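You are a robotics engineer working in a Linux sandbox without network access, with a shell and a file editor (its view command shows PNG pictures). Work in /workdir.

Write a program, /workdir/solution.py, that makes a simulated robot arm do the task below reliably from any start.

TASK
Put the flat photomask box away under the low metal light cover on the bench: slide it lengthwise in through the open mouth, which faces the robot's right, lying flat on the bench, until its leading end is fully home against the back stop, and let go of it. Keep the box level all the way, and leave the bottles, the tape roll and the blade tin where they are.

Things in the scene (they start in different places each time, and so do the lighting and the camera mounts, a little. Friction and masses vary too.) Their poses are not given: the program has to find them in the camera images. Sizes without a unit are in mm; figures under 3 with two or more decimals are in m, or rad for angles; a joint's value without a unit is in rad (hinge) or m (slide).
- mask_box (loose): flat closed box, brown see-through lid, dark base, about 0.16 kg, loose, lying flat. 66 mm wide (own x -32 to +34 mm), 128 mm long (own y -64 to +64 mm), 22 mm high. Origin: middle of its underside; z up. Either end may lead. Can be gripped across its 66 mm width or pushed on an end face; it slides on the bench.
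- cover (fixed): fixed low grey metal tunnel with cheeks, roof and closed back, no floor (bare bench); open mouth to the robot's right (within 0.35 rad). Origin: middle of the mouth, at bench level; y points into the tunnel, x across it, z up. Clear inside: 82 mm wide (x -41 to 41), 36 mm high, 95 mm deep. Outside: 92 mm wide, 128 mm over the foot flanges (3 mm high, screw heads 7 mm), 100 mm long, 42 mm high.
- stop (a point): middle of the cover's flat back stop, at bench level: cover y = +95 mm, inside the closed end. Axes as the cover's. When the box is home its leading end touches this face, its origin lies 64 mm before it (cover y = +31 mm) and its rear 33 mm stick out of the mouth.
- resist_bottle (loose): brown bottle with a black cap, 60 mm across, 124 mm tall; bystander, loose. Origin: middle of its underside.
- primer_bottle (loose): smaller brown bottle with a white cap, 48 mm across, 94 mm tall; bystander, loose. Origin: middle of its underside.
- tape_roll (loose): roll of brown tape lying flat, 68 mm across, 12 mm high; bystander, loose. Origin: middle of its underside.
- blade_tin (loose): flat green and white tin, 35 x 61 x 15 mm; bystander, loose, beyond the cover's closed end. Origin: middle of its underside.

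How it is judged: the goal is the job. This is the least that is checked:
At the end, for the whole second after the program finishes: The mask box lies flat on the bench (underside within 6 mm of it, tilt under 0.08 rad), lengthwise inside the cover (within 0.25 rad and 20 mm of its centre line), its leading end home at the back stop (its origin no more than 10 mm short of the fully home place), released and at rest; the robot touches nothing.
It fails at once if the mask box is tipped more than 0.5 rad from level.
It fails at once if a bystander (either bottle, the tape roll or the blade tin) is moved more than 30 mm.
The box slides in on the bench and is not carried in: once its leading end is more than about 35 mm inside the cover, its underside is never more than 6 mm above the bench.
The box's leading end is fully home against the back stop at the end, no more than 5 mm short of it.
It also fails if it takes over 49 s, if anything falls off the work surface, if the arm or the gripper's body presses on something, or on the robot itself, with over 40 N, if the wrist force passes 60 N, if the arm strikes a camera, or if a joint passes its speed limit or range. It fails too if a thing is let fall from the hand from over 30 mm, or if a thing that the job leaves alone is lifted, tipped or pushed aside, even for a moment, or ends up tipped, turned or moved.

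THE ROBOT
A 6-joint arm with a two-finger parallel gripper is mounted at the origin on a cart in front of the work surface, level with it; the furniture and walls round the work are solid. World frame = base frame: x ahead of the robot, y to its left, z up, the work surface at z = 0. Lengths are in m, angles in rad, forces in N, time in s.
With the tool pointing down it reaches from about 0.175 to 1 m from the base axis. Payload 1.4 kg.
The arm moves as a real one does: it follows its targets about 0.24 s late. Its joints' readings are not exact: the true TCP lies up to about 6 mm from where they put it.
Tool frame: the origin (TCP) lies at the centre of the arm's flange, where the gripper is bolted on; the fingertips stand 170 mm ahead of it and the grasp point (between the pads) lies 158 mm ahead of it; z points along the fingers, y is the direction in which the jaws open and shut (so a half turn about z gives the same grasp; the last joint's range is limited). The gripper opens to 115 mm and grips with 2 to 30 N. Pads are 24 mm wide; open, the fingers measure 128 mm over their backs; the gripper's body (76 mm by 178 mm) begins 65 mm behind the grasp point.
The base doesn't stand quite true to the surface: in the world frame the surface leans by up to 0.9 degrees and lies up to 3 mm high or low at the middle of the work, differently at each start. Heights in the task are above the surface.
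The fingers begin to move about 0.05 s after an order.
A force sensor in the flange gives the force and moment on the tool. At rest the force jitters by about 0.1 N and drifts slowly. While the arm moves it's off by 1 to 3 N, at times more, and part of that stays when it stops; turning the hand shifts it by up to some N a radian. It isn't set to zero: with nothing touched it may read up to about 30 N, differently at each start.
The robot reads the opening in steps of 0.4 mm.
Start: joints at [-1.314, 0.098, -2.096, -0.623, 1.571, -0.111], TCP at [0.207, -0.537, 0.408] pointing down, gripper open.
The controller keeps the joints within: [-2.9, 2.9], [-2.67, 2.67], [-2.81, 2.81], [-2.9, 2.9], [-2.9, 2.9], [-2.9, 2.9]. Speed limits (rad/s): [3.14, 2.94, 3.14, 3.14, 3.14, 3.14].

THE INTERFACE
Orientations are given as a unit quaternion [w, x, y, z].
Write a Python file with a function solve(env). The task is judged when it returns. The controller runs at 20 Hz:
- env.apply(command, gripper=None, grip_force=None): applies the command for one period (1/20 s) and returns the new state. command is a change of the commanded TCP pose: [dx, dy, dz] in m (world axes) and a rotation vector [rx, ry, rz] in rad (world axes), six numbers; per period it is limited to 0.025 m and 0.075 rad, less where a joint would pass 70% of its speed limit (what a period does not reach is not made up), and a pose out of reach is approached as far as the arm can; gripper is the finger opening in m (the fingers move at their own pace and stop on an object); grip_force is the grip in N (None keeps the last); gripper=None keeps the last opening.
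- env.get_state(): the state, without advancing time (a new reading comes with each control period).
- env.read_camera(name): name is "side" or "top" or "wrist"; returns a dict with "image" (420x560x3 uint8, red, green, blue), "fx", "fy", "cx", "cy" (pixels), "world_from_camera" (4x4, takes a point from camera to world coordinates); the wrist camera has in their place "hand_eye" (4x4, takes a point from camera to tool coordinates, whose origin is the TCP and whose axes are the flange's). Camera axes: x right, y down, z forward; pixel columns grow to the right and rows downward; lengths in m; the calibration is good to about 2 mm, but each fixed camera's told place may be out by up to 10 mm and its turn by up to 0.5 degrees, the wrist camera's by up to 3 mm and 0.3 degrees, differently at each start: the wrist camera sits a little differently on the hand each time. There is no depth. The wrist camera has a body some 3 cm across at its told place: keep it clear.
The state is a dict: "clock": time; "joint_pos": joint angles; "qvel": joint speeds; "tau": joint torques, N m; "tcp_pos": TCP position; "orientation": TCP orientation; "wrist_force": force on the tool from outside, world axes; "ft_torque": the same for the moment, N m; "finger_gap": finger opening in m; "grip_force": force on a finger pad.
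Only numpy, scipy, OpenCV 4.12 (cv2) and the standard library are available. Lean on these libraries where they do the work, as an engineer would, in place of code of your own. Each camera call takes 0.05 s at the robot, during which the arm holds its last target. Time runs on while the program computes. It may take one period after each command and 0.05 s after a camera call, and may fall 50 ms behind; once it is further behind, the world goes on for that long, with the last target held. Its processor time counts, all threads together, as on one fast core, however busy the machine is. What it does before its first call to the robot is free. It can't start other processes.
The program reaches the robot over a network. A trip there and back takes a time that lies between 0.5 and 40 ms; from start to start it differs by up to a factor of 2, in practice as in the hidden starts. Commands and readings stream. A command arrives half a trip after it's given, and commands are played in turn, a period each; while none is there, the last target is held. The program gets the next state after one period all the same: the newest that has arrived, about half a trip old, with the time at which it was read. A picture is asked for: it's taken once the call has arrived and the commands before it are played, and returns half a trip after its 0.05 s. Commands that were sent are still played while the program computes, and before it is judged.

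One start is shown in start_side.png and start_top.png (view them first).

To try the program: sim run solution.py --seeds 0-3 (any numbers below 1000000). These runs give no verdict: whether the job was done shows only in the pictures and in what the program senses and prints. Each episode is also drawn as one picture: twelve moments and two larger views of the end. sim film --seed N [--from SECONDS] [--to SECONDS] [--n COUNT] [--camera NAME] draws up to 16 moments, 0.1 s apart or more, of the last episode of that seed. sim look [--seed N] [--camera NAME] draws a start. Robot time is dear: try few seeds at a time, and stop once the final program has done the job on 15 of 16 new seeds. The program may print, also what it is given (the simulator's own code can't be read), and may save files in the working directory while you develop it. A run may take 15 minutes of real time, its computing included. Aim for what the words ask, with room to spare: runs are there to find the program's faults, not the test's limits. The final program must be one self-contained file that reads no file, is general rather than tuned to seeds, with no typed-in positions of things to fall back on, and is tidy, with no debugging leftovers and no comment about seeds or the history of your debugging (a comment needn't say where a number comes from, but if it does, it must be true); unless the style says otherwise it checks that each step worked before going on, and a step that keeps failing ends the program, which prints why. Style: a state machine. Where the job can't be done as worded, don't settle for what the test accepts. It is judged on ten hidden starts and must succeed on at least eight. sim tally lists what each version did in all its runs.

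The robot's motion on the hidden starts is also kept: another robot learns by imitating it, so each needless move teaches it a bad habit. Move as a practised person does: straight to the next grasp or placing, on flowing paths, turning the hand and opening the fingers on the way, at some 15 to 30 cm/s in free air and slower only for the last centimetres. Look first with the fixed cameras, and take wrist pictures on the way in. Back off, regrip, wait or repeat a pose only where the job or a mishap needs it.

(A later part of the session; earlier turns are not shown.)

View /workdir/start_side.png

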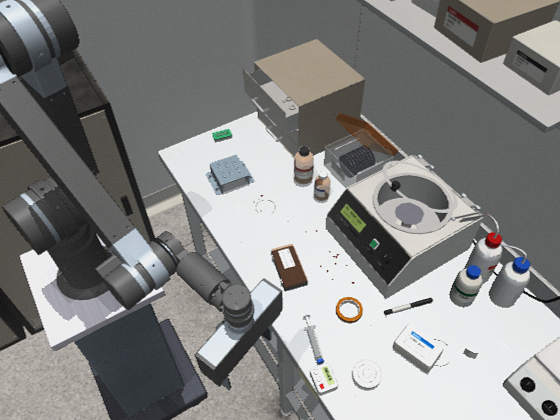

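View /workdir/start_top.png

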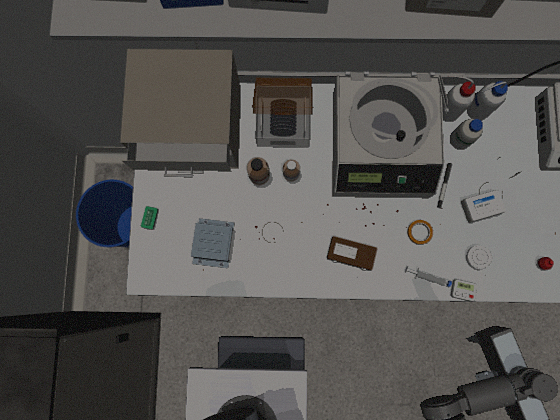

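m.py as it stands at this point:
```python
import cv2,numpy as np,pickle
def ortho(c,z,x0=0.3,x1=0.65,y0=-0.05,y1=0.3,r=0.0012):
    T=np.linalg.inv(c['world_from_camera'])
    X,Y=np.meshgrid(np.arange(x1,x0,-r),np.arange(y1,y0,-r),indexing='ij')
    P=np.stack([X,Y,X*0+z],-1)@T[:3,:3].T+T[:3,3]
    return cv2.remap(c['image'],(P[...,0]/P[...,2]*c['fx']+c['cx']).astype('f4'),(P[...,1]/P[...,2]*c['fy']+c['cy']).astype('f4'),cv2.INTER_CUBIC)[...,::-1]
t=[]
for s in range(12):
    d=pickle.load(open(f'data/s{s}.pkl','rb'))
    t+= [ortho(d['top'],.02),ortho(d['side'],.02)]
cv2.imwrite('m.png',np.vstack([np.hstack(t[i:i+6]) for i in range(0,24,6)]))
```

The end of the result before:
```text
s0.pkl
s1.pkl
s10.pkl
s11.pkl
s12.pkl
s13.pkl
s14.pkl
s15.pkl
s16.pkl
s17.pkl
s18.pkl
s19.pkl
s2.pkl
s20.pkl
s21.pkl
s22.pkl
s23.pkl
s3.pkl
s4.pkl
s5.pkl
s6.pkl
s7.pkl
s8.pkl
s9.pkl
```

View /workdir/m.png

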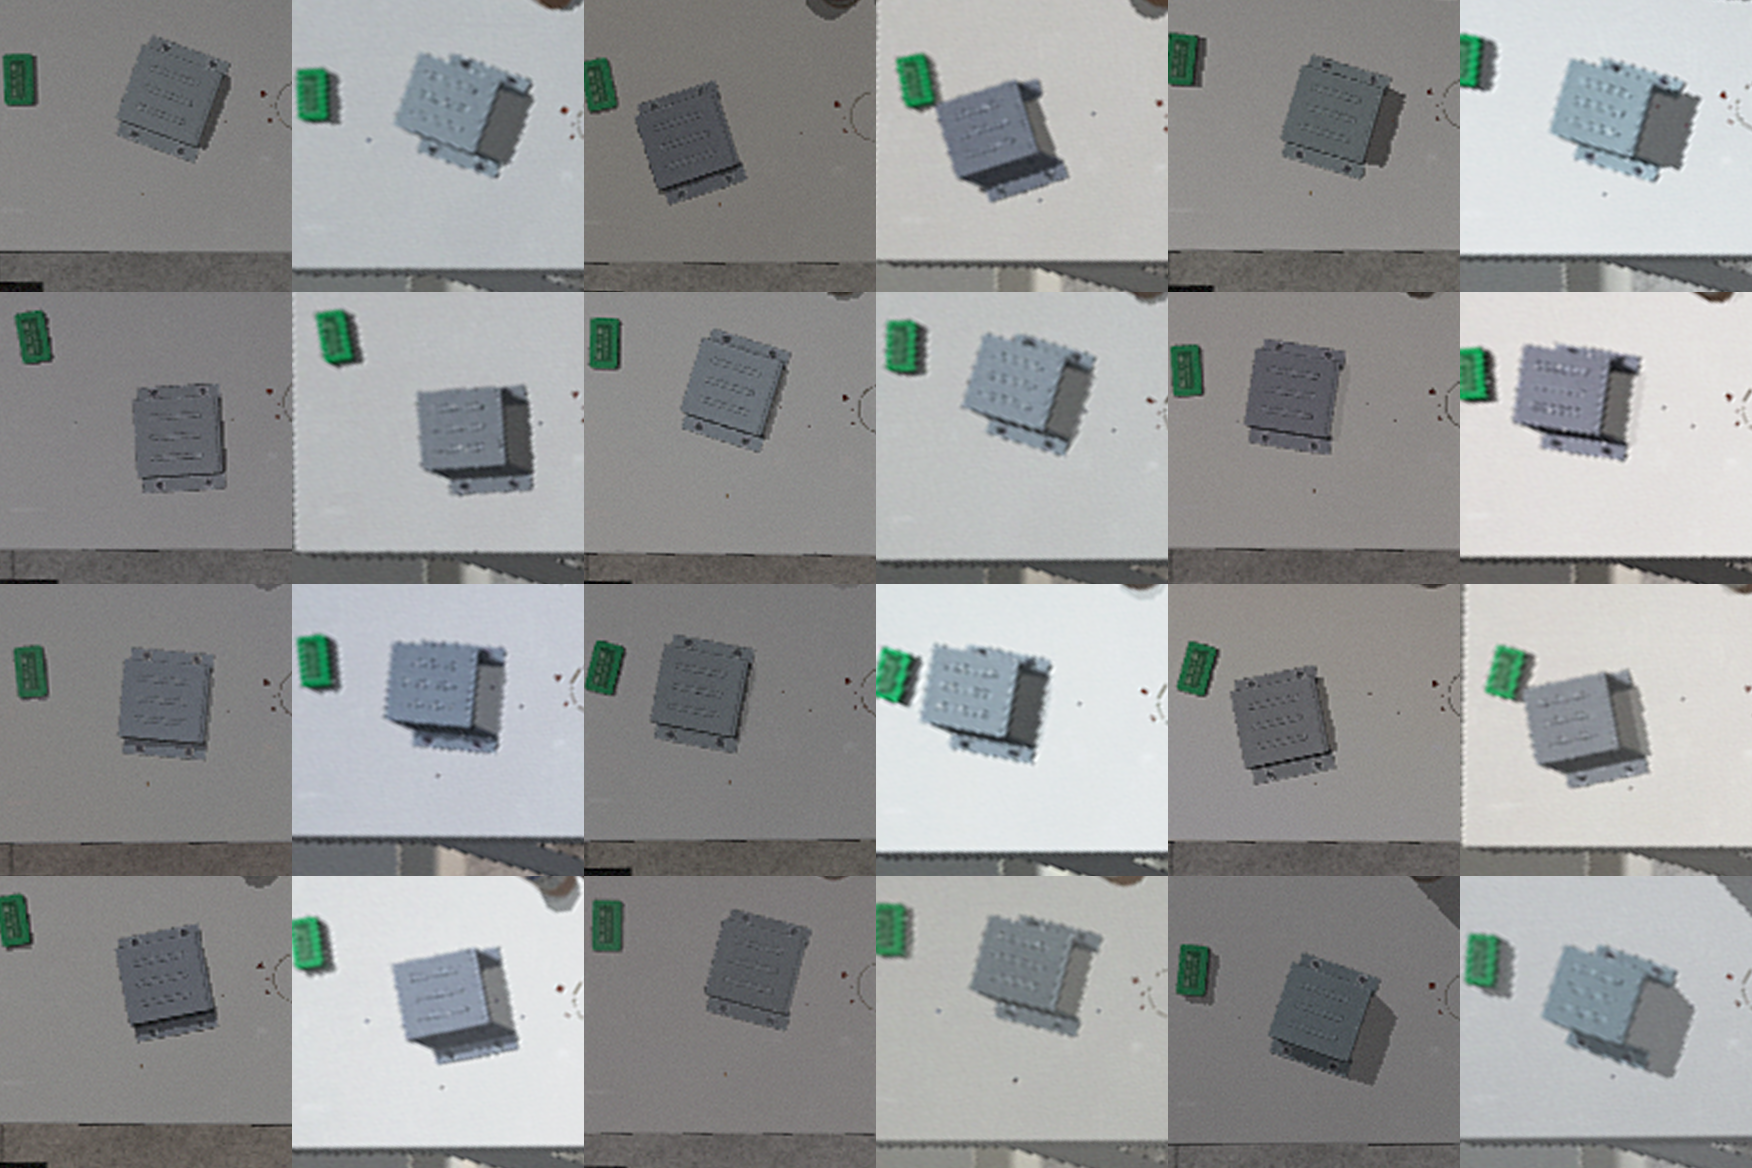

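```bash
cd /workdir; cat > m.py <<'E'
import cv2,numpy as np,pickle
t=[]
for s in range(24):
    d=pickle.load(open(f'data/s{s}.pkl','rb'))
    im=cv2.GaussianBlur(d['top']['image'].astype('f4'),(0,0),1.0)[150:310,120:440]
    L=np.log(im+4)
    b=L[...,2]-L[...,0]; b-=np.median(b)
    g=L.mean(-1); g-=np.median(g)
    print(s,np.round([np.percentile(b[50:120,50:120],85),np.percentile(g[50:120,50:120],15),np.percentile(b[70:140,170:280],5),b[60:130,125:140].std()],3))
    t.append(np.clip(128+b*800,0,255).astype('u1'))
cv2.imwrite('m.png',np.vstack([np.hstack(t[i:i+4]) for i in range(0,24,4)]))
E
python3 m.py
```

View /workdir/m.png

```text
0 [ 0.102 -0.208 -0.689  0.016]
1 [ 0.135 -0.358 -0.734  0.02 ]
2 [ 0.121 -0.277 -0.785  0.01 ]
3 [ 0.083 -0.207 -0.633  0.018]
4 [ 0.124 -0.222 -0.784  0.014]
5 [ 0.117 -0.357 -0.721  0.013]
6 [ 0.122 -0.211 -0.315  0.013]
7 [ 0.101 -0.261 -0.72   0.013]
8 [ 0.098 -0.323 -0.768  0.019]
9 [ 0.128 -0.293 -0.674  0.011]
10 [ 0.099 -0.305 -0.383  0.013]
11 [ 0.142 -0.344 -0.753  0.022]
12 [ 0.088 -0.186 -0.65   0.02 ]
13 [ 0.101 -0.227 -0.355  0.013]
14 [ 0.105 -0.313 -0.749  0.017]
15 [ 0.129 -0.327 -0.33   0.011]
16 [ 0.096 -0.272 -0.815  0.016]
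17 [ 0.124 -0.178 -0.326  0.013]
18 [ 0.122 -0.304 -0.746  0.016]
19 [ 0.09  -0.292 -0.471  0.011]
20 [ 0.125 -0.353 -0.216  0.019]
21 [ 0.093 -0.277 -0.395  0.013]
22 [ 0.148 -0.23  -0.711  0.013]
23 [ 0.121 -0.37  -0.743  0.018]
```

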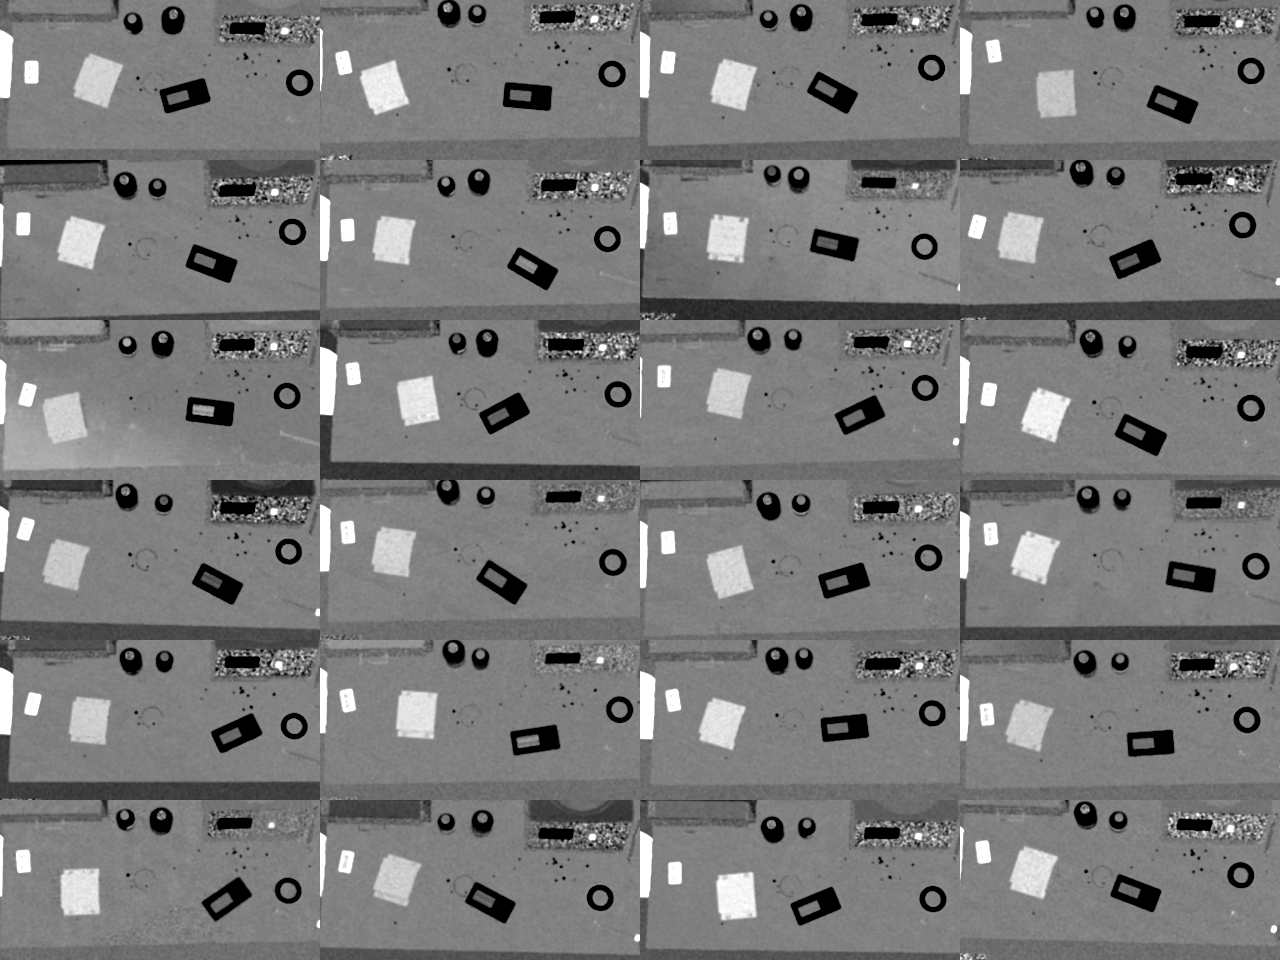

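```bash
cd /workdir; cat > vis.py <<'E'
import cv2
import numpy as np
from scipy.optimize import least_squares
from scipy.spatial.transform import Rotation

def cuboid(x, y, z):
    return np.array([[a, b, c] for a in x for b in y for c in z], float)

BOX = [cuboid((-.033, .033), (-.064, .064), (0, .022))]
COVER = [cuboid((-.046, .046), (0, .1), (0, .042)), cuboid((-.064, .064), (0, .1), (0, .003))]

def place(points, pose):
    c, s = np.cos(pose[3]), np.sin(pose[3])
    return points @ np.array([[c, s, 0], [-s, c, 0], [0, 0, 1]]) + pose[:3]

class View:
    def __init__(self, shot, world_from_camera):
        self.image = shot["image"]
        self.focal = np.array([shot["fx"], shot["fy"]])
        self.centre = np.array([shot["cx"], shot["cy"]])
        self.rot, self.origin = world_from_camera[:3, :3], world_from_camera[:3, 3]
    def project(self, points):
        p = (points - self.origin) @ self.rot
        return p[:, :2] / p[:, 2:] * self.focal + self.centre
    def onto_plane(self, pixels, z):
        rays = np.c_[(pixels - self.centre) / self.focal, np.ones(len(pixels))] @ self.rot.T
        return self.origin + rays * ((z - self.origin[2]) / rays[:, 2:])
    def blueness(self):
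        im = cv2.GaussianBlur(self.image.astype(np.float32), (0, 0), 0.8)
        return np.log((im[..., 2] + 4) / (im[..., 0] + 4))
E
cat > m.py <<'E'
from vis import *
import pickle
for s in range(24):
    d=pickle.load(open(f'data/s{s}.pkl','rb'))
    v=View(d['top'],d['top']['world_from_camera'])
    b=v.blueness(); b-=np.median(b[190:290,130:450])
    out=[]
    for m,z in ((b>.05,.02),(b<-.12,.02)):
        m=cv2.morphologyEx(m.astype('u1'),cv2.MORPH_OPEN,np.ones((3,3)))
        for c in cv2.findContours(m,cv2.RETR_EXTERNAL,cv2.CHAIN_APPROX_NONE)[0]:
            if not 250<cv2.contourArea(c)<3000: continue
            p=v.onto_plane(c[:,0].astype(float),z)
            (x,y),(w,h),a=cv2.minAreaRect((p[:,:2]*1000).astype('f4'))
            if 300<x<700 and -450<y<300: out.append('(%d %d %dx%d %d)'%(x,y,w,h,a))
    print(s,*out)
print(v.onto_plane(np.array([[340,195.],[430,195]]),0))
E
python3 m.py
```

```text
0 (554 278 62x38 2) (532 96 105x126 69) (489 -144 65x127 15) (677 -319 95x28 89) (698 -112 58x71 89)
1 (478 174 126x105 18) (549 283 63x38 11) (447 -214 127x64 83) (504 -446 68x68 87) (664 -303 29x95 1) (683 -4 57x67 89)
2 (511 102 106x126 73) (579 285 38x63 83) (479 -174 127x66 59) (681 -314 99x31 88) (691 -93 59x66 88)
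3 (475 86 124x102 3) (596 260 64x38 9) (441 -234 126x65 66) (673 -325 96x28 89) (687 -105 56x63 89)
4 (533 122 106x125 72) (590 277 61x35 0) (463 -231 126x64 67) (663 -313 100x30 88) (686 -5 63x59 13)
5 (556 277 60x36 1) (525 150 106x125 80) (437 -233 126x64 58) (514 -443 66x69 86) (669 -317 93x28 88) (682 -91 59x66 88)
6 (507 102 105x126 84) (545 265 62x36 3) (498 -447 66x67 1) (496 -195 125x64 78) (675 -319 93x28 89)
7 (549 276 38x62 76) (519 160 105x125 78) (456 -151 65x126 22) (546 -448 68x69 87) (679 -318 97x36 89) (699 -6 60x65 89)
8 (548 266 38x63 74) (487 -237 127x65 80) (674 -320 97x31 88) (681 -113 59x63 88)
9 (522 102 126x103 10) (597 284 63x38 8) (488 -139 65x126 28) (683 -313 31x96 0) (685 -90 72x56 0)
10 (538 94 104x125 76) (591 273 62x36 0) (466 -270 65x126 22) (670 -313 96x28 88) (686 4 61x60 18)
11 (484 116 106x126 71) (537 270 37x62 84) (432 -143 127x65 64) (508 -442 68x68 0) (659 -318 31x94 0) (683 -5 61x59 15)
12 (500 171 105x124 76) (597 287 37x63 75) (456 -252 126x65 63) (671 -308 96x33 88) (698 7 64x56 1)
13 (539 162 107x126 80) (595 289 64x38 5) (448 -134 126x64 55) (496 -438 68x65 88) (682 -311 94x28 88)
14 (502 114 126x103 14) (587 283 62x35 1) (473 -195 65x127 15) (531 -428 68x71 42) (676 -305 98x31 88) (681 3 72x60 19)
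15 (527 155 108x126 71) (592 278 63x37 6) (469 -269 126x63 79) (496 -444 67x64 89) (673 -311 90x25 89)
16 (504 107 103x124 84) (551 266 37x63 78) (467 -303 65x128 24) (669 -324 94x29 89) (672 -8 75x59 0)
17 (515 93 104x126 85) (557 280 63x38 10) (438 -227 63x125 7) (662 -311 27x91 0) (681 -12 57x58 11)
18 (513 147 106x125 73) (579 284 63x38 10) (496 -194 64x126 5) (533 -437 65x67 87) (677 -305 96x29 89) (690 -9 64x61 19)
19 (549 289 62x36 1) (518 172 106x124 72) (461 -165 63x126 3) (521 -433 67x70 25) (680 -304 96x31 88) (689 12 59x60 17)
20 (484 107 125x103 0) (571 264 62x38 1) (458 -297 64x127 33) (671 -327 97x28 89) (683 -118 59x69 88)
21 (541 141 107x126 73) (588 283 37x62 82) (503 -431 67x70 1) (482 -125 127x64 63) (682 -308 94x31 88)
22 (486 87 126x105 6) (549 260 62x36 2) (461 -133 65x126 22) (668 -320 28x94 0) (674 -12 70x60 21)
23 (528 127 106x126 73) (581 267 64x37 10) (475 -160 127x65 70) (674 -325 29x98 1) (694 -14 61x62 1)
[[ 0.61672373 -0.28807022  0.        ]
 [ 0.62278655 -0.54900931  0.        ]]
```

```bash
cd /workdir; cat vis.py > ex.py; cat >> ex.py <<'E'
import pickle
def rect(v,m,z,size):
    m=cv2.morphologyEx(m.astype('u1'),cv2.MORPH_OPEN,np.ones((3,3)))
    best=None
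    for c in cv2.findContours(m,cv2.RETR_EXTERNAL,cv2.CHAIN_APPROX_NONE)[0]:
        if cv2.contourArea(c)<250: continue
        p=v.onto_plane(c[:,0].astype(float),z)
        (x,y),(w,h),a=cv2.minAreaRect((p[:,:2]*1000).astype('f4'))
        e=abs(min(w,h)-min(size))+abs(max(w,h)-max(size))
        if best is None or e<best[0]: best=(e,np.array([x/1000,y/1000,0,np.radians((a+45)%90-45)]))
    print(best)
    return best[1]
def solve(env):
    log=[];shots=[]
    top=env.read_camera('top'); v=View(top,top['world_from_camera'])
    shots.append(('top',top,env.get_state(),env.get_state()))
    b=v.blueness(); b-=np.median(b[190:290,130:450])
    cov=rect(v,b>.05,.02,(105,126)); box=rect(v,b<-.12,.02,(64,127))
    cov[:3]=place(np.array([[0,-.05,0]]),cov)[0]
    s=env.get_state(); R=Rotation.from_quat(s['orientation'],scalar_first=True)
    x=R.as_matrix()[:,0]
    cmd=np.r_[s['tcp_pos']-[0,0,.158],np.arctan2(x[1],x[0])+np.pi/2]
    def snap(n):
        a=env.get_state(); c=env.read_camera(n); e=env.get_state(); shots.append((n,c,a,e)); return c,e
    def step(d,g=None,f=None):
        cmd[:]+=d
        s=env.apply([*d[:3],0,0,d[3]],g,f); log.append((cmd.copy(),s)); return s
    def go(t,T,every=0):
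        p=cmd.copy(); n=int(T*20)
        for i in range(1,n+1):
            u=i/n; step(p+(t-p)*(10*u**3-15*u**4+6*u**5)-cmd)
            if every and i%every==0: snap('wrist')
    def wait(n,g=None,f=None):
        for i in range(n): s=step(np.zeros(4),g,f)
        return s
    go(np.r_[place(np.array([[0,-.05,.09]]),box)[0],box[3]],2.0,5); wait(10)
    c,s=snap('wrist'); T=np.eye(4); T[:3,:3]=Rotation.from_quat(s['orientation'],scalar_first=True).as_matrix(); T[:3,3]=s['tcp_pos']
    w=View(c,T@c['hand_eye']); b=w.blueness(); b-=np.median(b[:250])
    b2=rect(w,b<-.2,.02,(64,127)); cov[:2]+=b2[:2]-box[:2]; box=b2
    go(np.r_[place(np.array([[0,-.05,.028]]),box)[0],box[3]],0.8,4); s=wait(8); f0=s['wrist_force'][2]
    for i in range(60):
        s=step(np.array([0,0,-.0005,0]))
        if s['wrist_force'][2]-f0>3: break
    wait(8); print('touch',cmd)
    go(cmd+[0,0,.007,0],.3); snap('wrist'); wait(20,0.0,30); snap('wrist'); z=cmd[2]
    go(cmd+[0,0,.015,0],.5); wait(10); snap('wrist'); snap('top')
    go(np.r_[place(np.array([[0,-.15,z+.015]]),cov)[0],cov[3]],1.5); wait(10)
    for n in ('top','side','wrist'): snap(n)
    s=wait(1); f0=s['wrist_force'][2]
    for i in range(60):
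        s=step(np.array([0,0,-.0005,0]))
        if s['wrist_force'][2]-f0>5: break
    wait(10); print('touch',cmd); snap('wrist')
    pickle.dump((log,shots,cov,box),open('/workdir/data/ex.pkl','wb'))
E
sim run ex.py --seeds 4
```

```text
seed 4: ran (14.57 s)
  peaks (forces smoothed over 0.04 s; joint_speed as a share of its limit): {'wrist_N': 57.05, 'joint_speed': 0.37}
  printed:
    (1.3428192138671875, array([ 0.53386047,  0.1220347 ,  0.        , -0.30383965]))
    (1.5593032836914062, array([ 0.46336011, -0.23162231,  0.        , -0.39568635]))
    (6.1613922119140625, array([ 0.47305051, -0.24110385,  0.        , -0.38551414]))
    touch [ 0.45424873 -0.28743411  0.015      -0.38551414]
    touch [ 0.48371364 -0.07828579  0.018      -0.30383965]
seed 4 drawn, picture: /workdir/pics/film_27_4.png
1 run
```

View /workdir/pics/film_27_4.png

```bash
cd /workdir; cat > m.py <<'E'
import pickle,cv2,numpy as np
np.set_printoptions(precision=4,suppress=True,linewidth=200)
log,shots,cov,box=pickle.load(open('data/ex.pkl','rb'))
for c,s in log[::2]: print('%.3f'%s['clock'],c,(s['tcp_pos']-[0,0,.158]-c[:3])*1000,s['wrist_force']-log[0][1]['wrist_force'],s['finger_gap'],round(s['grip_force'],1))
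for n,c,a,e in shots: print(n,a['clock'],e['clock'])
t=[c['image'][...,::-1] for n,c,a,e in shots[1:]]
t+= [t[0]*0]*(-len(t)%4)
cv2.imwrite('m.png',np.vstack([np.hstack(t[i:i+4]) for i in range(0,len(t),4)]))
E
python3 m.py
```

View /workdir/m.png

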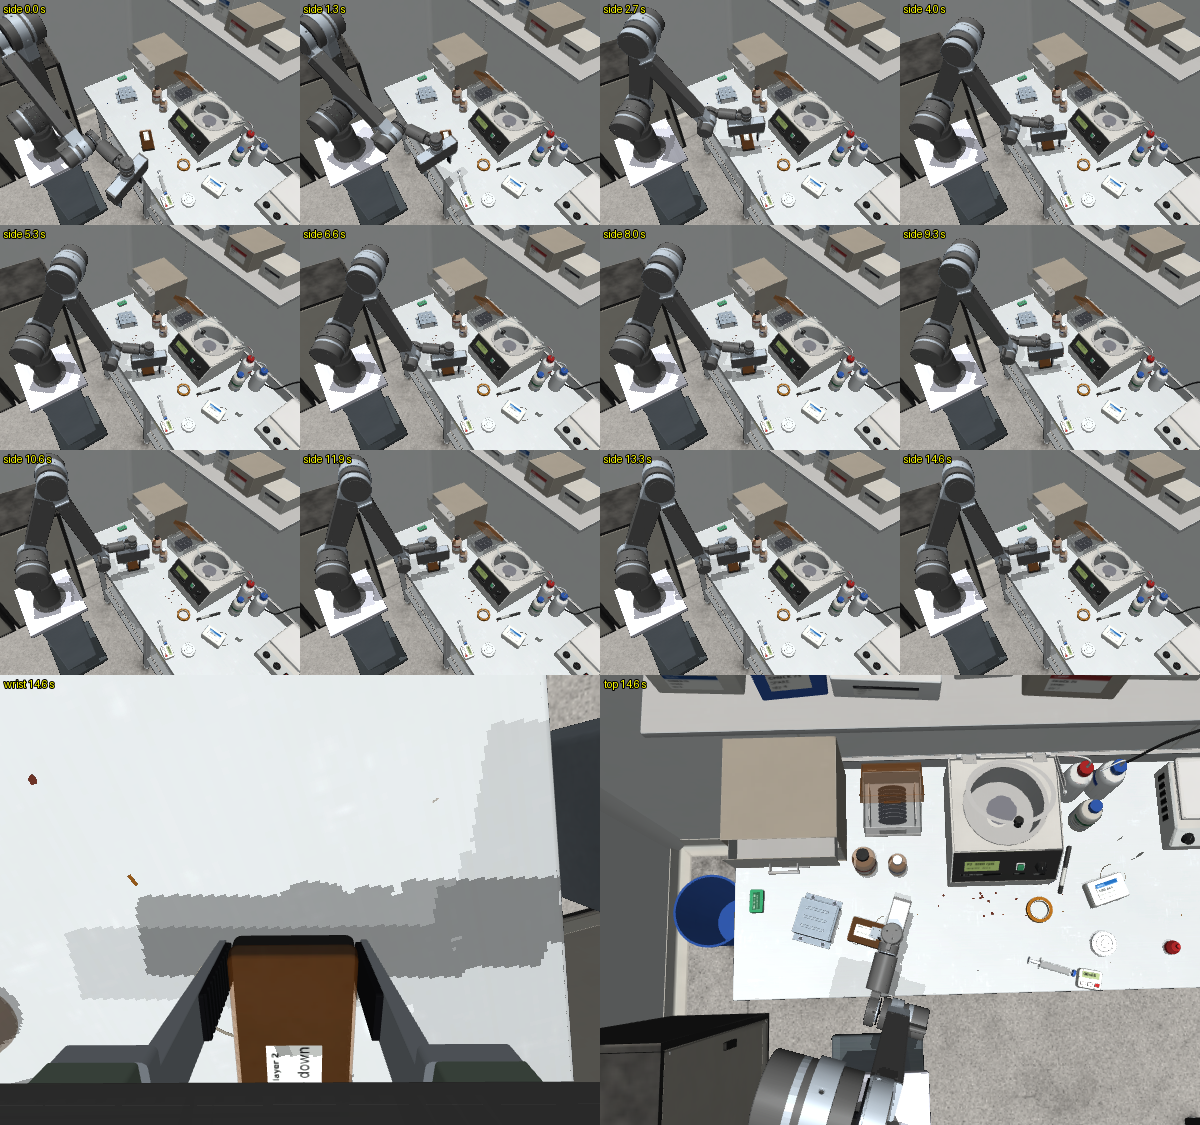

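```text
0.100 [ 0.2067 -0.5362  0.2491  0.3677] [-0.0361 -0.0396  0.0258] [0. 0. 0.] 0.114985 0.0
0.200 [ 0.2075 -0.5352  0.2485  0.3649] [-0.8922 -0.971   0.6009] [ 0.3425  0.0722 -0.2632] 0.114985 0.0
0.300 [ 0.2105 -0.5321  0.2465  0.3555] [-3.7701 -4.1337  2.5602] [ 0.3779 -0.4217  0.0981] 0.114985 0.0
0.450 [ 0.2163 -0.5257  0.2427  0.3369] [-7.7224 -8.8712  5.6351] [0.1349 0.5995 0.489 ] 0.114985 0.0
0.550 [ 0.2254 -0.5158  0.2365  0.3075] [-14.1086 -15.8957  10.1905] [-0.6997 -0.0772 -0.4122] 0.114985 0.0
0.700 [ 0.2379 -0.5022  0.2282  0.2673] [-17.6061 -19.8594  13.0571] [-0.5109  0.0096  0.1333] 0.114985 0.0
0.800 [ 0.2536 -0.4851  0.2176  0.2169] [-25.8947 -28.6929  18.3026] [ 0.5325 -0.1198  1.5466] 0.114985 0.0
0.900 [ 0.272  -0.4651  0.2053  0.1577] [-34.0466 -38.1468  24.4678] [ 1.1867  0.9418 -0.0486] 0.114985 0.0
1.058 [ 0.2925 -0.4428  0.1916  0.0918] [-33.2307 -36.8481  24.1751] [0.2537 1.7384 0.7084] 0.114985 0.0
1.158 [ 0.3143 -0.4191  0.177   0.0218] [-41.4256 -46.0604  30.424 ] [-1.354   1.5744  1.7738] 0.114985 0.0
1.308 [ 0.3365 -0.3949  0.1621 -0.0497] [-36.7399 -41.8552  27.9144] [ 0.0903  2.7106 -0.3852] 0.114985 0.0
1.408 [ 0.3583 -0.3712  0.1475 -0.1197] [-41.9791 -46.9267  30.224 ] [ 0.5662  1.2753 -0.8292] 0.114985 0.0
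1.508 [ 0.3787 -0.3489  0.1338 -0.1856] [-44.5554 -50.3257  32.9179] [-0.3623  1.3533 -1.8766] 0.114985 0.0
1.658 [ 0.3971 -0.3288  0.1215 -0.2448] [-35.1914 -40.0502  25.9817] [-1.0969  2.6262  0.5413] 0.114985 0.0
1.758 [ 0.4128 -0.3118  0.1109 -0.2952] [-35.5162 -40.079   25.9961] [ 0.3137  1.4315 -0.9803] 0.114985 0.0
1.908 [ 0.4253 -0.2982  0.1026 -0.3354] [-24.7112 -28.4385  19.193 ] [ 0.7471  3.1741 -0.4471] 0.114985 0.0
2.008 [ 0.4345 -0.2882  0.0964 -0.3648] [-22.1221 -24.9104  16.4055] [-0.7913  2.8054  1.1055] 0.114985 0.0
2.108 [ 0.4403 -0.2819  0.0926 -0.3834] [-18.2832 -19.7307  13.302 ] [-1.1689  3.4955  0.7516] 0.114985 0.0
2.258 [ 0.4432 -0.2787  0.0906 -0.3928] [-9.5593 -9.9271  7.2234] [-0.2702  3.5101 -0.3454] 0.114985 0.0
2.358 [ 0.4441 -0.2778  0.09   -0.3956] [-5.8353 -5.7564  4.6888] [0.0393 3.2286 0.0138] 0.114985 0.0
2.508 [ 0.4441 -0.2778  0.09   -0.3957] [-1.9167 -2.0615  2.5898] [-0.8671  3.3905  0.1251] 0.114985 0.0
2.608 [ 0.4441 -0.2778  0.09   -0.3957] [-0.8607 -1.2081  2.0579] [-0.7922  4.0986  0.5156] 0.114985 0.0
2.708 [ 0.4441 -0.2778  0.09   -0.3957] [-0.4449 -0.8523  1.8087] [-0.6194  3.818   0.2371] 0.114985 0.0
2.808 [ 0.4441 -0.2778  0.09   -0.3957] [-0.2437 -0.6823  1.6489] [-0.7088  3.96    0.2995] 0.114985 0.0
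2.908 [ 0.4441 -0.2778  0.09   -0.3957] [-0.1168 -0.5775  1.5104] [-0.8908  4.1005  0.5579] 0.114985 0.0
3.058 [ 0.4441 -0.2778  0.0899 -0.3957] [-0.0247 -0.4393  1.4906] [-0.7565  3.6608  0.3841] 0.114985 0.0
3.158 [ 0.4446 -0.2782  0.087  -0.3952] [-0.4459  0.0525  4.3088] [-0.6794  3.3549  0.5124] 0.114985 0.0
3.308 [ 0.4459 -0.2795  0.0788 -0.3939] [-1.3582  1.0303 11.045 ] [-0.4106  3.5857  0.9954] 0.114985 0.0
3.408 [ 0.448  -0.2815  0.0662 -0.3918] [-2.8264  2.5152 20.267 ] [0.1448 3.9924 0.8407] 0.114985 0.0
3.567 [ 0.4503 -0.2837  0.0518 -0.3894] [-2.9095  2.9111 22.5768] [0.4943 3.7896 1.1655] 0.114985 0.0
3.667 [ 0.4524 -0.2857  0.0392 -0.3873] [-3.5496  3.7213 24.6772] [-1.2173  3.8353 -0.4289] 0.114985 0.0
3.817 [ 0.4538 -0.287   0.031  -0.386 ] [-2.2342  2.8042 17.5088] [-0.5494  4.0234  0.7707] 0.114985 0.0
3.917 [ 0.4542 -0.2874  0.0281 -0.3855] [-1.5044  1.9589 11.1899] [-1.1219  4.1065 -0.3298] 0.114985 0.0
4.067 [ 0.4542 -0.2874  0.028  -0.3855] [-0.4849  0.5674  4.1675] [-0.9056  3.9014 -0.4644] 0.114985 0.0
4.167 [ 0.4542 -0.2874  0.028  -0.3855] [-0.1206  0.0476  2.706 ] [-0.7327  3.0897  0.6392] 0.114985 0.0
4.267 [ 0.4542 -0.2874  0.028  -0.3855] [ 0.059  -0.2075  2.4658] [-0.3971  3.8126  0.0259] 0.114985 0.0
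4.367 [ 0.4542 -0.2874  0.028  -0.3855] [ 0.1324 -0.3209  2.3316] [-0.3659  3.5896  0.25  ] 0.114985 0.0
4.467 [ 0.4542 -0.2874  0.0275 -0.3855] [ 0.1386 -0.3554  2.5285] [-0.4315  3.9623  0.0229] 0.114985 0.0
4.567 [ 0.4542 -0.2874  0.0265 -0.3855] [ 0.1253 -0.3634  3.1607] [-0.4212  3.9904  0.2019] 0.114985 0.0
4.667 [ 0.4542 -0.2874  0.0255 -0.3855] [ 0.1297 -0.3732  3.5278] [-0.3282  3.8052  0.0513] 0.114985 0.0
4.767 [ 0.4542 -0.2874  0.0245 -0.3855] [ 0.1141 -0.3669  3.5389] [-0.3941  3.4976  0.7479] 0.114985 0.0
4.867 [ 0.4542 -0.2874  0.0235 -0.3855] [ 0.0909 -0.3531  3.4513] [0.0767 4.3182 0.6838] 0.114985 0.0
4.967 [ 0.4542 -0.2874  0.0225 -0.3855] [ 0.0833 -0.3481  3.4208] [-0.7288  4.0742  0.3593] 0.114985 0.0
5.067 [ 0.4542 -0.2874  0.0215 -0.3855] [ 0.0883 -0.3521  3.4457] [-0.744   4.4442  0.0386] 0.114985 0.0
5.167 [ 0.4542 -0.2874  0.0205 -0.3855] [ 0.0945 -0.3572  3.4776] [-0.2025  4.0231 -0.0273] 0.114985 0.0
5.267 [ 0.4542 -0.2874  0.0195 -0.3855] [ 0.097  -0.3598  3.4967] [-0.1266  3.6484  0.395 ] 0.114985 0.0
5.367 [ 0.4542 -0.2874  0.0185 -0.3855] [ 0.0974 -0.3598  3.503 ] [-0.5887  4.189   0.1997] 0.114985 0.0
5.467 [ 0.4542 -0.2874  0.0175 -0.3855] [ 0.0976 -0.3599  3.5056] [-0.4924  3.9644  0.367 ] 0.114985 0.0
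5.567 [ 0.4542 -0.2874  0.0165 -0.3855] [ 0.0982 -0.3606  3.5074] [-0.2253  4.1234  0.5931] 0.114985 0.0
5.667 [ 0.4542 -0.2874  0.0155 -0.3855] [ 0.1    -0.364   3.5202] [-0.7598  4.2002  3.0988] 0.114985 1.5
5.767 [ 0.4542 -0.2874  0.015  -0.3855] [ 0.0401 -0.2994  3.813 ] [-11.6835  15.6635  31.6789] 0.114985 15.6
5.867 [ 0.4542 -0.2874  0.015  -0.3855] [-0.03   -0.2415  3.7675] [-15.8429  19.8121  42.6473] 0.114985 21.3
5.967 [ 0.4542 -0.2874  0.015  -0.3855] [-0.1267 -0.1629  3.7673] [-17.6862  21.6077  48.0499] 0.114985 23.9
6.067 [ 0.4542 -0.2874  0.015  -0.3855] [-0.1605 -0.1342  3.7678] [-18.6298  22.4703  49.9772] 0.114985 24.9
6.167 [ 0.4542 -0.2874  0.0152 -0.3855] [-0.1759 -0.1222  3.5198] [-18.9471  23.1886  50.8134] 0.114985 25.3
6.267 [ 0.4542 -0.2874  0.0185 -0.3855] [-0.1815 -0.1179  0.2692] [-18.479   22.8084  50.935 ] 0.114985 25.3
6.367 [ 0.4542 -0.2874  0.0218 -0.3855] [-0.172  -0.1351 -2.8889] [-12.5638  16.6761  33.6174] 0.114985 16.5
6.517 [ 0.4542 -0.2874  0.022  -0.3855] [ 0.0196 -0.3035 -2.0601] [-0.3737  4.1547  0.1069] 0.114985 0.0
6.617 [ 0.4542 -0.2874  0.022  -0.3855] [ 0.2167 -0.466  -0.4646] [-0.5689  4.0583  0.1605] 0.105183 0.0
6.717 [ 0.4542 -0.2874  0.022  -0.3855] [ 0.3577 -0.5812  0.6752] [-0.4699  3.5808 -0.4448] 0.090103 0.0
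6.817 [ 0.4542 -0.2874  0.022  -0.3855] [ 0.4022 -0.6184  1.0984] [-0.2112  3.744  -0.4309] 0.074269 0.0
6.917 [ 0.4542 -0.2874  0.022  -0.3855] [ 0.3062 -0.5335  1.1271] [-0.0367  3.2982 -0.2798] 0.065975 30.0
7.017 [ 0.4542 -0.2874  0.022  -0.3855] [ 0.2121 -0.4582  1.1326] [ 0.0636  3.4102 -0.1646] 0.065975 30.0
7.117 [ 0.4542 -0.2874  0.022  -0.3855] [ 0.1507 -0.4089  1.14  ] [-0.102   3.3127 -0.66  ] 0.065975 30.0
7.217 [ 0.4542 -0.2874  0.022  -0.3855] [ 0.1037 -0.3689  1.1452] [-0.0105  3.3346 -0.5292] 0.065975 30.0
7.317 [ 0.4542 -0.2874  0.022  -0.3855] [ 0.0778 -0.3495  1.1479] [-0.2344  3.4215 -0.4447] 0.065975 30.0
7.417 [ 0.4542 -0.2874  0.022  -0.3855] [ 0.0673 -0.3412  1.1513] [ 0.1908  3.4735 -0.8857] 0.065975 30.0
7.567 [ 0.4542 -0.2874  0.0221 -0.3855] [ 0.0576 -0.3322  1.0244] [ 0.1659  3.7353 -0.7043] 0.065975 30.0
7.667 [ 0.4542 -0.2874  0.0244 -0.3855] [ 0.0468 -0.321  -1.2852] [ 0.0706  3.565  -1.1861] 0.065975 30.0
7.767 [ 0.4542 -0.2874  0.0295 -0.3855] [-0.0503 -0.2446 -6.0559] [-0.0413  3.5537 -1.6493] 0.065975 30.0
7.867 [ 0.4542 -0.2874  0.0346 -0.3855] [-0.1446 -0.1675 -9.1276] [ 0.5915  3.9116 -1.7166] 0.065975 30.0
7.967 [ 0.4542 -0.2874  0.0369 -0.3855] [-0.047  -0.2462 -7.1147] [-0.2256  4.365  -2.1389] 0.065975 30.0
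8.067 [ 0.4542 -0.2874  0.037  -0.3855] [ 0.159  -0.4129 -2.3648] [-0.5557  3.2631 -2.1249] 0.065975 30.0
8.167 [ 0.4542 -0.2874  0.037  -0.3855] [ 0.2684 -0.5013  0.5402] [-0.4402  3.3535 -1.8195] 0.065975 30.0
8.267 [ 0.4542 -0.2874  0.037  -0.3855] [ 0.1896 -0.438   1.0958] [-0.4671  4.4216 -1.8331] 0.065975 30.0
8.367 [ 0.4542 -0.2874  0.037  -0.3855] [ 0.0637 -0.3358  0.8333] [-0.2335  4.2034 -1.9129] 0.065975 30.0
8.467 [ 0.4542 -0.2874  0.037  -0.3855] [ 0.0272 -0.3069  0.7299] [-0.5579  4.3407 -1.6639] 0.065975 30.0
8.667 [ 0.4543 -0.2874  0.037  -0.3855] [ 0.0418 -0.4003  0.9723] [-0.284   3.9663 -1.6748] 0.065975 30.0
8.767 [ 0.4545 -0.2856  0.037  -0.3848] [-0.1837 -2.1287  1.1154] [-0.512   4.0471 -1.9127] 0.065975 30.0
8.867 [ 0.4553 -0.28    0.037  -0.3826] [-1.0601 -7.6624  1.1665] [-0.2984  3.6422 -1.9257] 0.065975 30.0
8.967 [ 0.4568 -0.2693  0.037  -0.3784] [ -2.4389 -16.4817   1.0089] [ 0.4699  3.3751 -1.7214] 0.065975 30.0
9.067 [ 0.4591 -0.2533  0.037  -0.3722] [ -3.8118 -26.8383   1.09  ] [-0.5181  3.3043 -1.1379] 0.065975 30.0
9.167 [ 0.462  -0.2327  0.037  -0.3641] [ -5.1328 -37.2363   1.1227] [-1.2016  2.755  -0.053 ] 0.065975 30.0
9.267 [ 0.4653 -0.2087  0.037  -0.3548] [ -6.2358 -46.2714   1.1513] [ 0.6451  2.2527 -1.6398] 0.065975 30.0
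9.367 [ 0.469  -0.1829  0.037  -0.3447] [ -6.9826 -52.8667   1.1666] [ 0.1154  3.3067 -1.0165] 0.065975 30.0
9.467 [ 0.4726 -0.157   0.037  -0.3346] [ -7.3164 -56.2669   1.1779] [ 0.2718  3.7721 -1.4629] 0.065975 30.0
9.567 [ 0.476  -0.133   0.037  -0.3252] [ -7.19   -55.8829   1.1829] [-1.0326  2.7195 -0.4549] 0.065975 30.0
9.667 [ 0.4789 -0.1124  0.037  -0.3172] [ -6.6112 -51.6763   1.1903] [ 0.0297  3.3291 -0.4137] 0.065975 30.0
9.767 [ 0.4812 -0.0964  0.037  -0.3109] [ -5.6449 -44.1225   1.2067] [-0.9243  3.5445 -0.538 ] 0.065975 30.0
9.867 [ 0.4827 -0.0857  0.037  -0.3067] [ -4.4051 -34.1279   1.2228] [-1.1619  2.6003 -0.8832] 0.065975 30.0
9.967 [ 0.4835 -0.0801  0.037  -0.3045] [ -3.0519 -23.0693   1.2351] [-0.7517  2.1109 -1.2251] 0.065975 30.0
10.067 [ 0.4837 -0.0784  0.037  -0.3039] [ -1.7184 -13.0354   1.2652] [-0.9934  2.9797 -1.9274] 0.065975 30.0
10.167 [ 0.4837 -0.0783  0.037  -0.3038] [-0.6792 -6.3002  1.2938] [-0.405  3.297 -1.223] 0.065975 30.0
10.267 [ 0.4837 -0.0783  0.037  -0.3038] [-0.1971 -3.1136  1.3098] [-0.6832  3.5048 -1.7526] 0.065975 30.0
10.367 [ 0.4837 -0.0783  0.037  -0.3038] [-0.0534 -1.8436  1.2906] [-0.6494  3.1716 -1.6565] 0.065975 30.0
10.467 [ 0.4837 -0.0783  0.037  -0.3038] [-0.0078 -1.302   1.2755] [-0.9295  2.9201 -1.4119] 0.065975 30.0
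10.567 [ 0.4837 -0.0783  0.037  -0.3038] [ 0.0232 -0.9901  1.2682] [-0.4594  3.2732 -1.45  ] 0.065975 30.0
10.825 [ 0.4837 -0.0783  0.037  -0.3038] [ 0.0779 -0.5296  1.2594] [-0.7795  2.8876 -1.6573] 0.065975 30.0
10.925 [ 0.4837 -0.0783  0.036  -0.3038] [ 0.0903 -0.4453  2.2656] [-0.6926  3.1872 -1.7256] 0.065975 30.0
11.025 [ 0.4837 -0.0783  0.035  -0.3038] [ 0.1382 -0.4086  3.4224] [-0.8133  3.3236 -1.3911] 0.065975 30.0
11.125 [ 0.4837 -0.0783  0.034  -0.3038] [ 0.1247 -0.3732  4.1223] [-0.6908  3.008  -1.2348] 0.065975 30.0
11.225 [ 0.4837 -0.0783  0.033  -0.3038] [-0.0413 -0.3119  3.8794] [-0.9302  3.2774 -1.0517] 0.065975 30.0
11.325 [ 0.4837 -0.0783  0.032  -0.3038] [-0.2431 -0.252   3.431 ] [-0.75    3.3005 -1.7105] 0.065975 30.0
11.425 [ 0.4837 -0.0783  0.031  -0.3038] [-0.3043 -0.2354  3.2316] [-0.6572  3.5205 -1.1854] 0.065975 30.0
11.525 [ 0.4837 -0.0783  0.03   -0.3038] [-0.1227 -0.2905  3.3391] [-0.4815  3.5203 -1.7392] 0.065975 30.0
11.625 [ 0.4837 -0.0783  0.029  -0.3038] [ 0.0179 -0.3324  3.4539] [-0.4855  3.3539 -1.4435] 0.065975 30.0
11.725 [ 0.4837 -0.0783  0.028  -0.3038] [ 0.053  -0.3436  3.4859] [-0.1425  3.6417 -1.3872] 0.065975 30.0
11.825 [ 0.4837 -0.0783  0.027  -0.3038] [ 0.0614 -0.3455  3.4887] [-0.4773  3.4663 -1.1386] 0.065975 30.0
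11.925 [ 0.4837 -0.0783  0.026  -0.3038] [ 0.0772 -0.3504  3.4959] [-0.6808  3.2893 -0.5251] 0.065975 30.0
12.025 [ 0.4837 -0.0783  0.025  -0.3038] [ 0.0903 -0.3552  3.503 ] [-0.4543  3.1948 -1.4388] 0.065975 30.0
12.125 [ 0.4837 -0.0783  0.024  -0.3038] [ 0.0965 -0.3558  3.5071] [-0.5088  3.7404 -1.5234] 0.065975 30.0
12.225 [ 0.4837 -0.0783  0.023  -0.3038] [ 0.0992 -0.3571  3.5102] [-0.4822  3.4776 -1.5784] 0.065975 30.0
12.325 [ 0.4837 -0.0783  0.022  -0.3038] [ 0.102  -0.3588  3.5115] [-0.3059  3.6451 -0.7721] 0.065975 30.0
12.425 [ 0.4837 -0.0783  0.021  -0.3038] [ 0.1022 -0.3583  3.511 ] [-0.6047  3.7743 -1.4109] 0.065975 30.0
12.525 [ 0.4837 -0.0783  0.02   -0.3038] [ 0.1042 -0.3589  3.513 ] [-0.1691  3.3082 -1.227 ] 0.065975 30.0
12.625 [ 0.4837 -0.0783  0.019  -0.3038] [ 0.1027 -0.3592  3.5121] [-0.6492  3.6639 -0.957 ] 0.065975 30.0
12.725 [ 0.4837 -0.0783  0.018  -0.3038] [ 0.3159 -0.4119  4.0354] [-2.4062  4.1697  7.9789] 0.065975 30.0
12.825 [ 0.4837 -0.0783  0.018  -0.3038] [ 0.846  -0.5477  4.0924] [-3.5871  3.9732 14.4473] 0.065975 30.0
12.925 [ 0.4837 -0.0783  0.018  -0.3038] [ 1.2543 -0.6684  4.1382] [-4.8141  4.0502 18.645 ] 0.065975 30.0
13.025 [ 0.4837 -0.0783  0.018  -0.3038] [ 1.4284 -0.7205  4.1601] [-4.8061  3.9682 20.0631] 0.065975 30.0
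13.125 [ 0.4837 -0.0783  0.018  -0.3038] [ 1.4689 -0.7325  4.1687] [-4.4299  3.9291 20.081 ] 0.065975 30.0
13.225 [ 0.4837 -0.0783  0.018  -0.3038] [ 1.4827 -0.7364  4.1721] [-4.9352  3.758  20.2907] 0.065975 30.0
top 0.05 0.05
wrist 0.3 0.35
wrist 0.6 0.65
wrist 0.9 0.9583
wrist 1.2083 1.2583
wrist 1.5083 1.5583
wrist 1.8083 1.8583
wrist 2.1083 2.1583
wrist 2.4083 2.4583
wrist 2.9583 3.0083
wrist 3.2083 3.2583
wrist 3.4583 3.5167
wrist 3.7167 3.7667
wrist 3.9667 4.0167
wrist 6.4167 6.4667
wrist 7.4667 7.5167
wrist 8.5167 8.5667
top 8.5667 8.6167
top 10.6167 10.6667
side 10.6667 10.725
wrist 10.725 10.775
wrist 13.225 13.275
```

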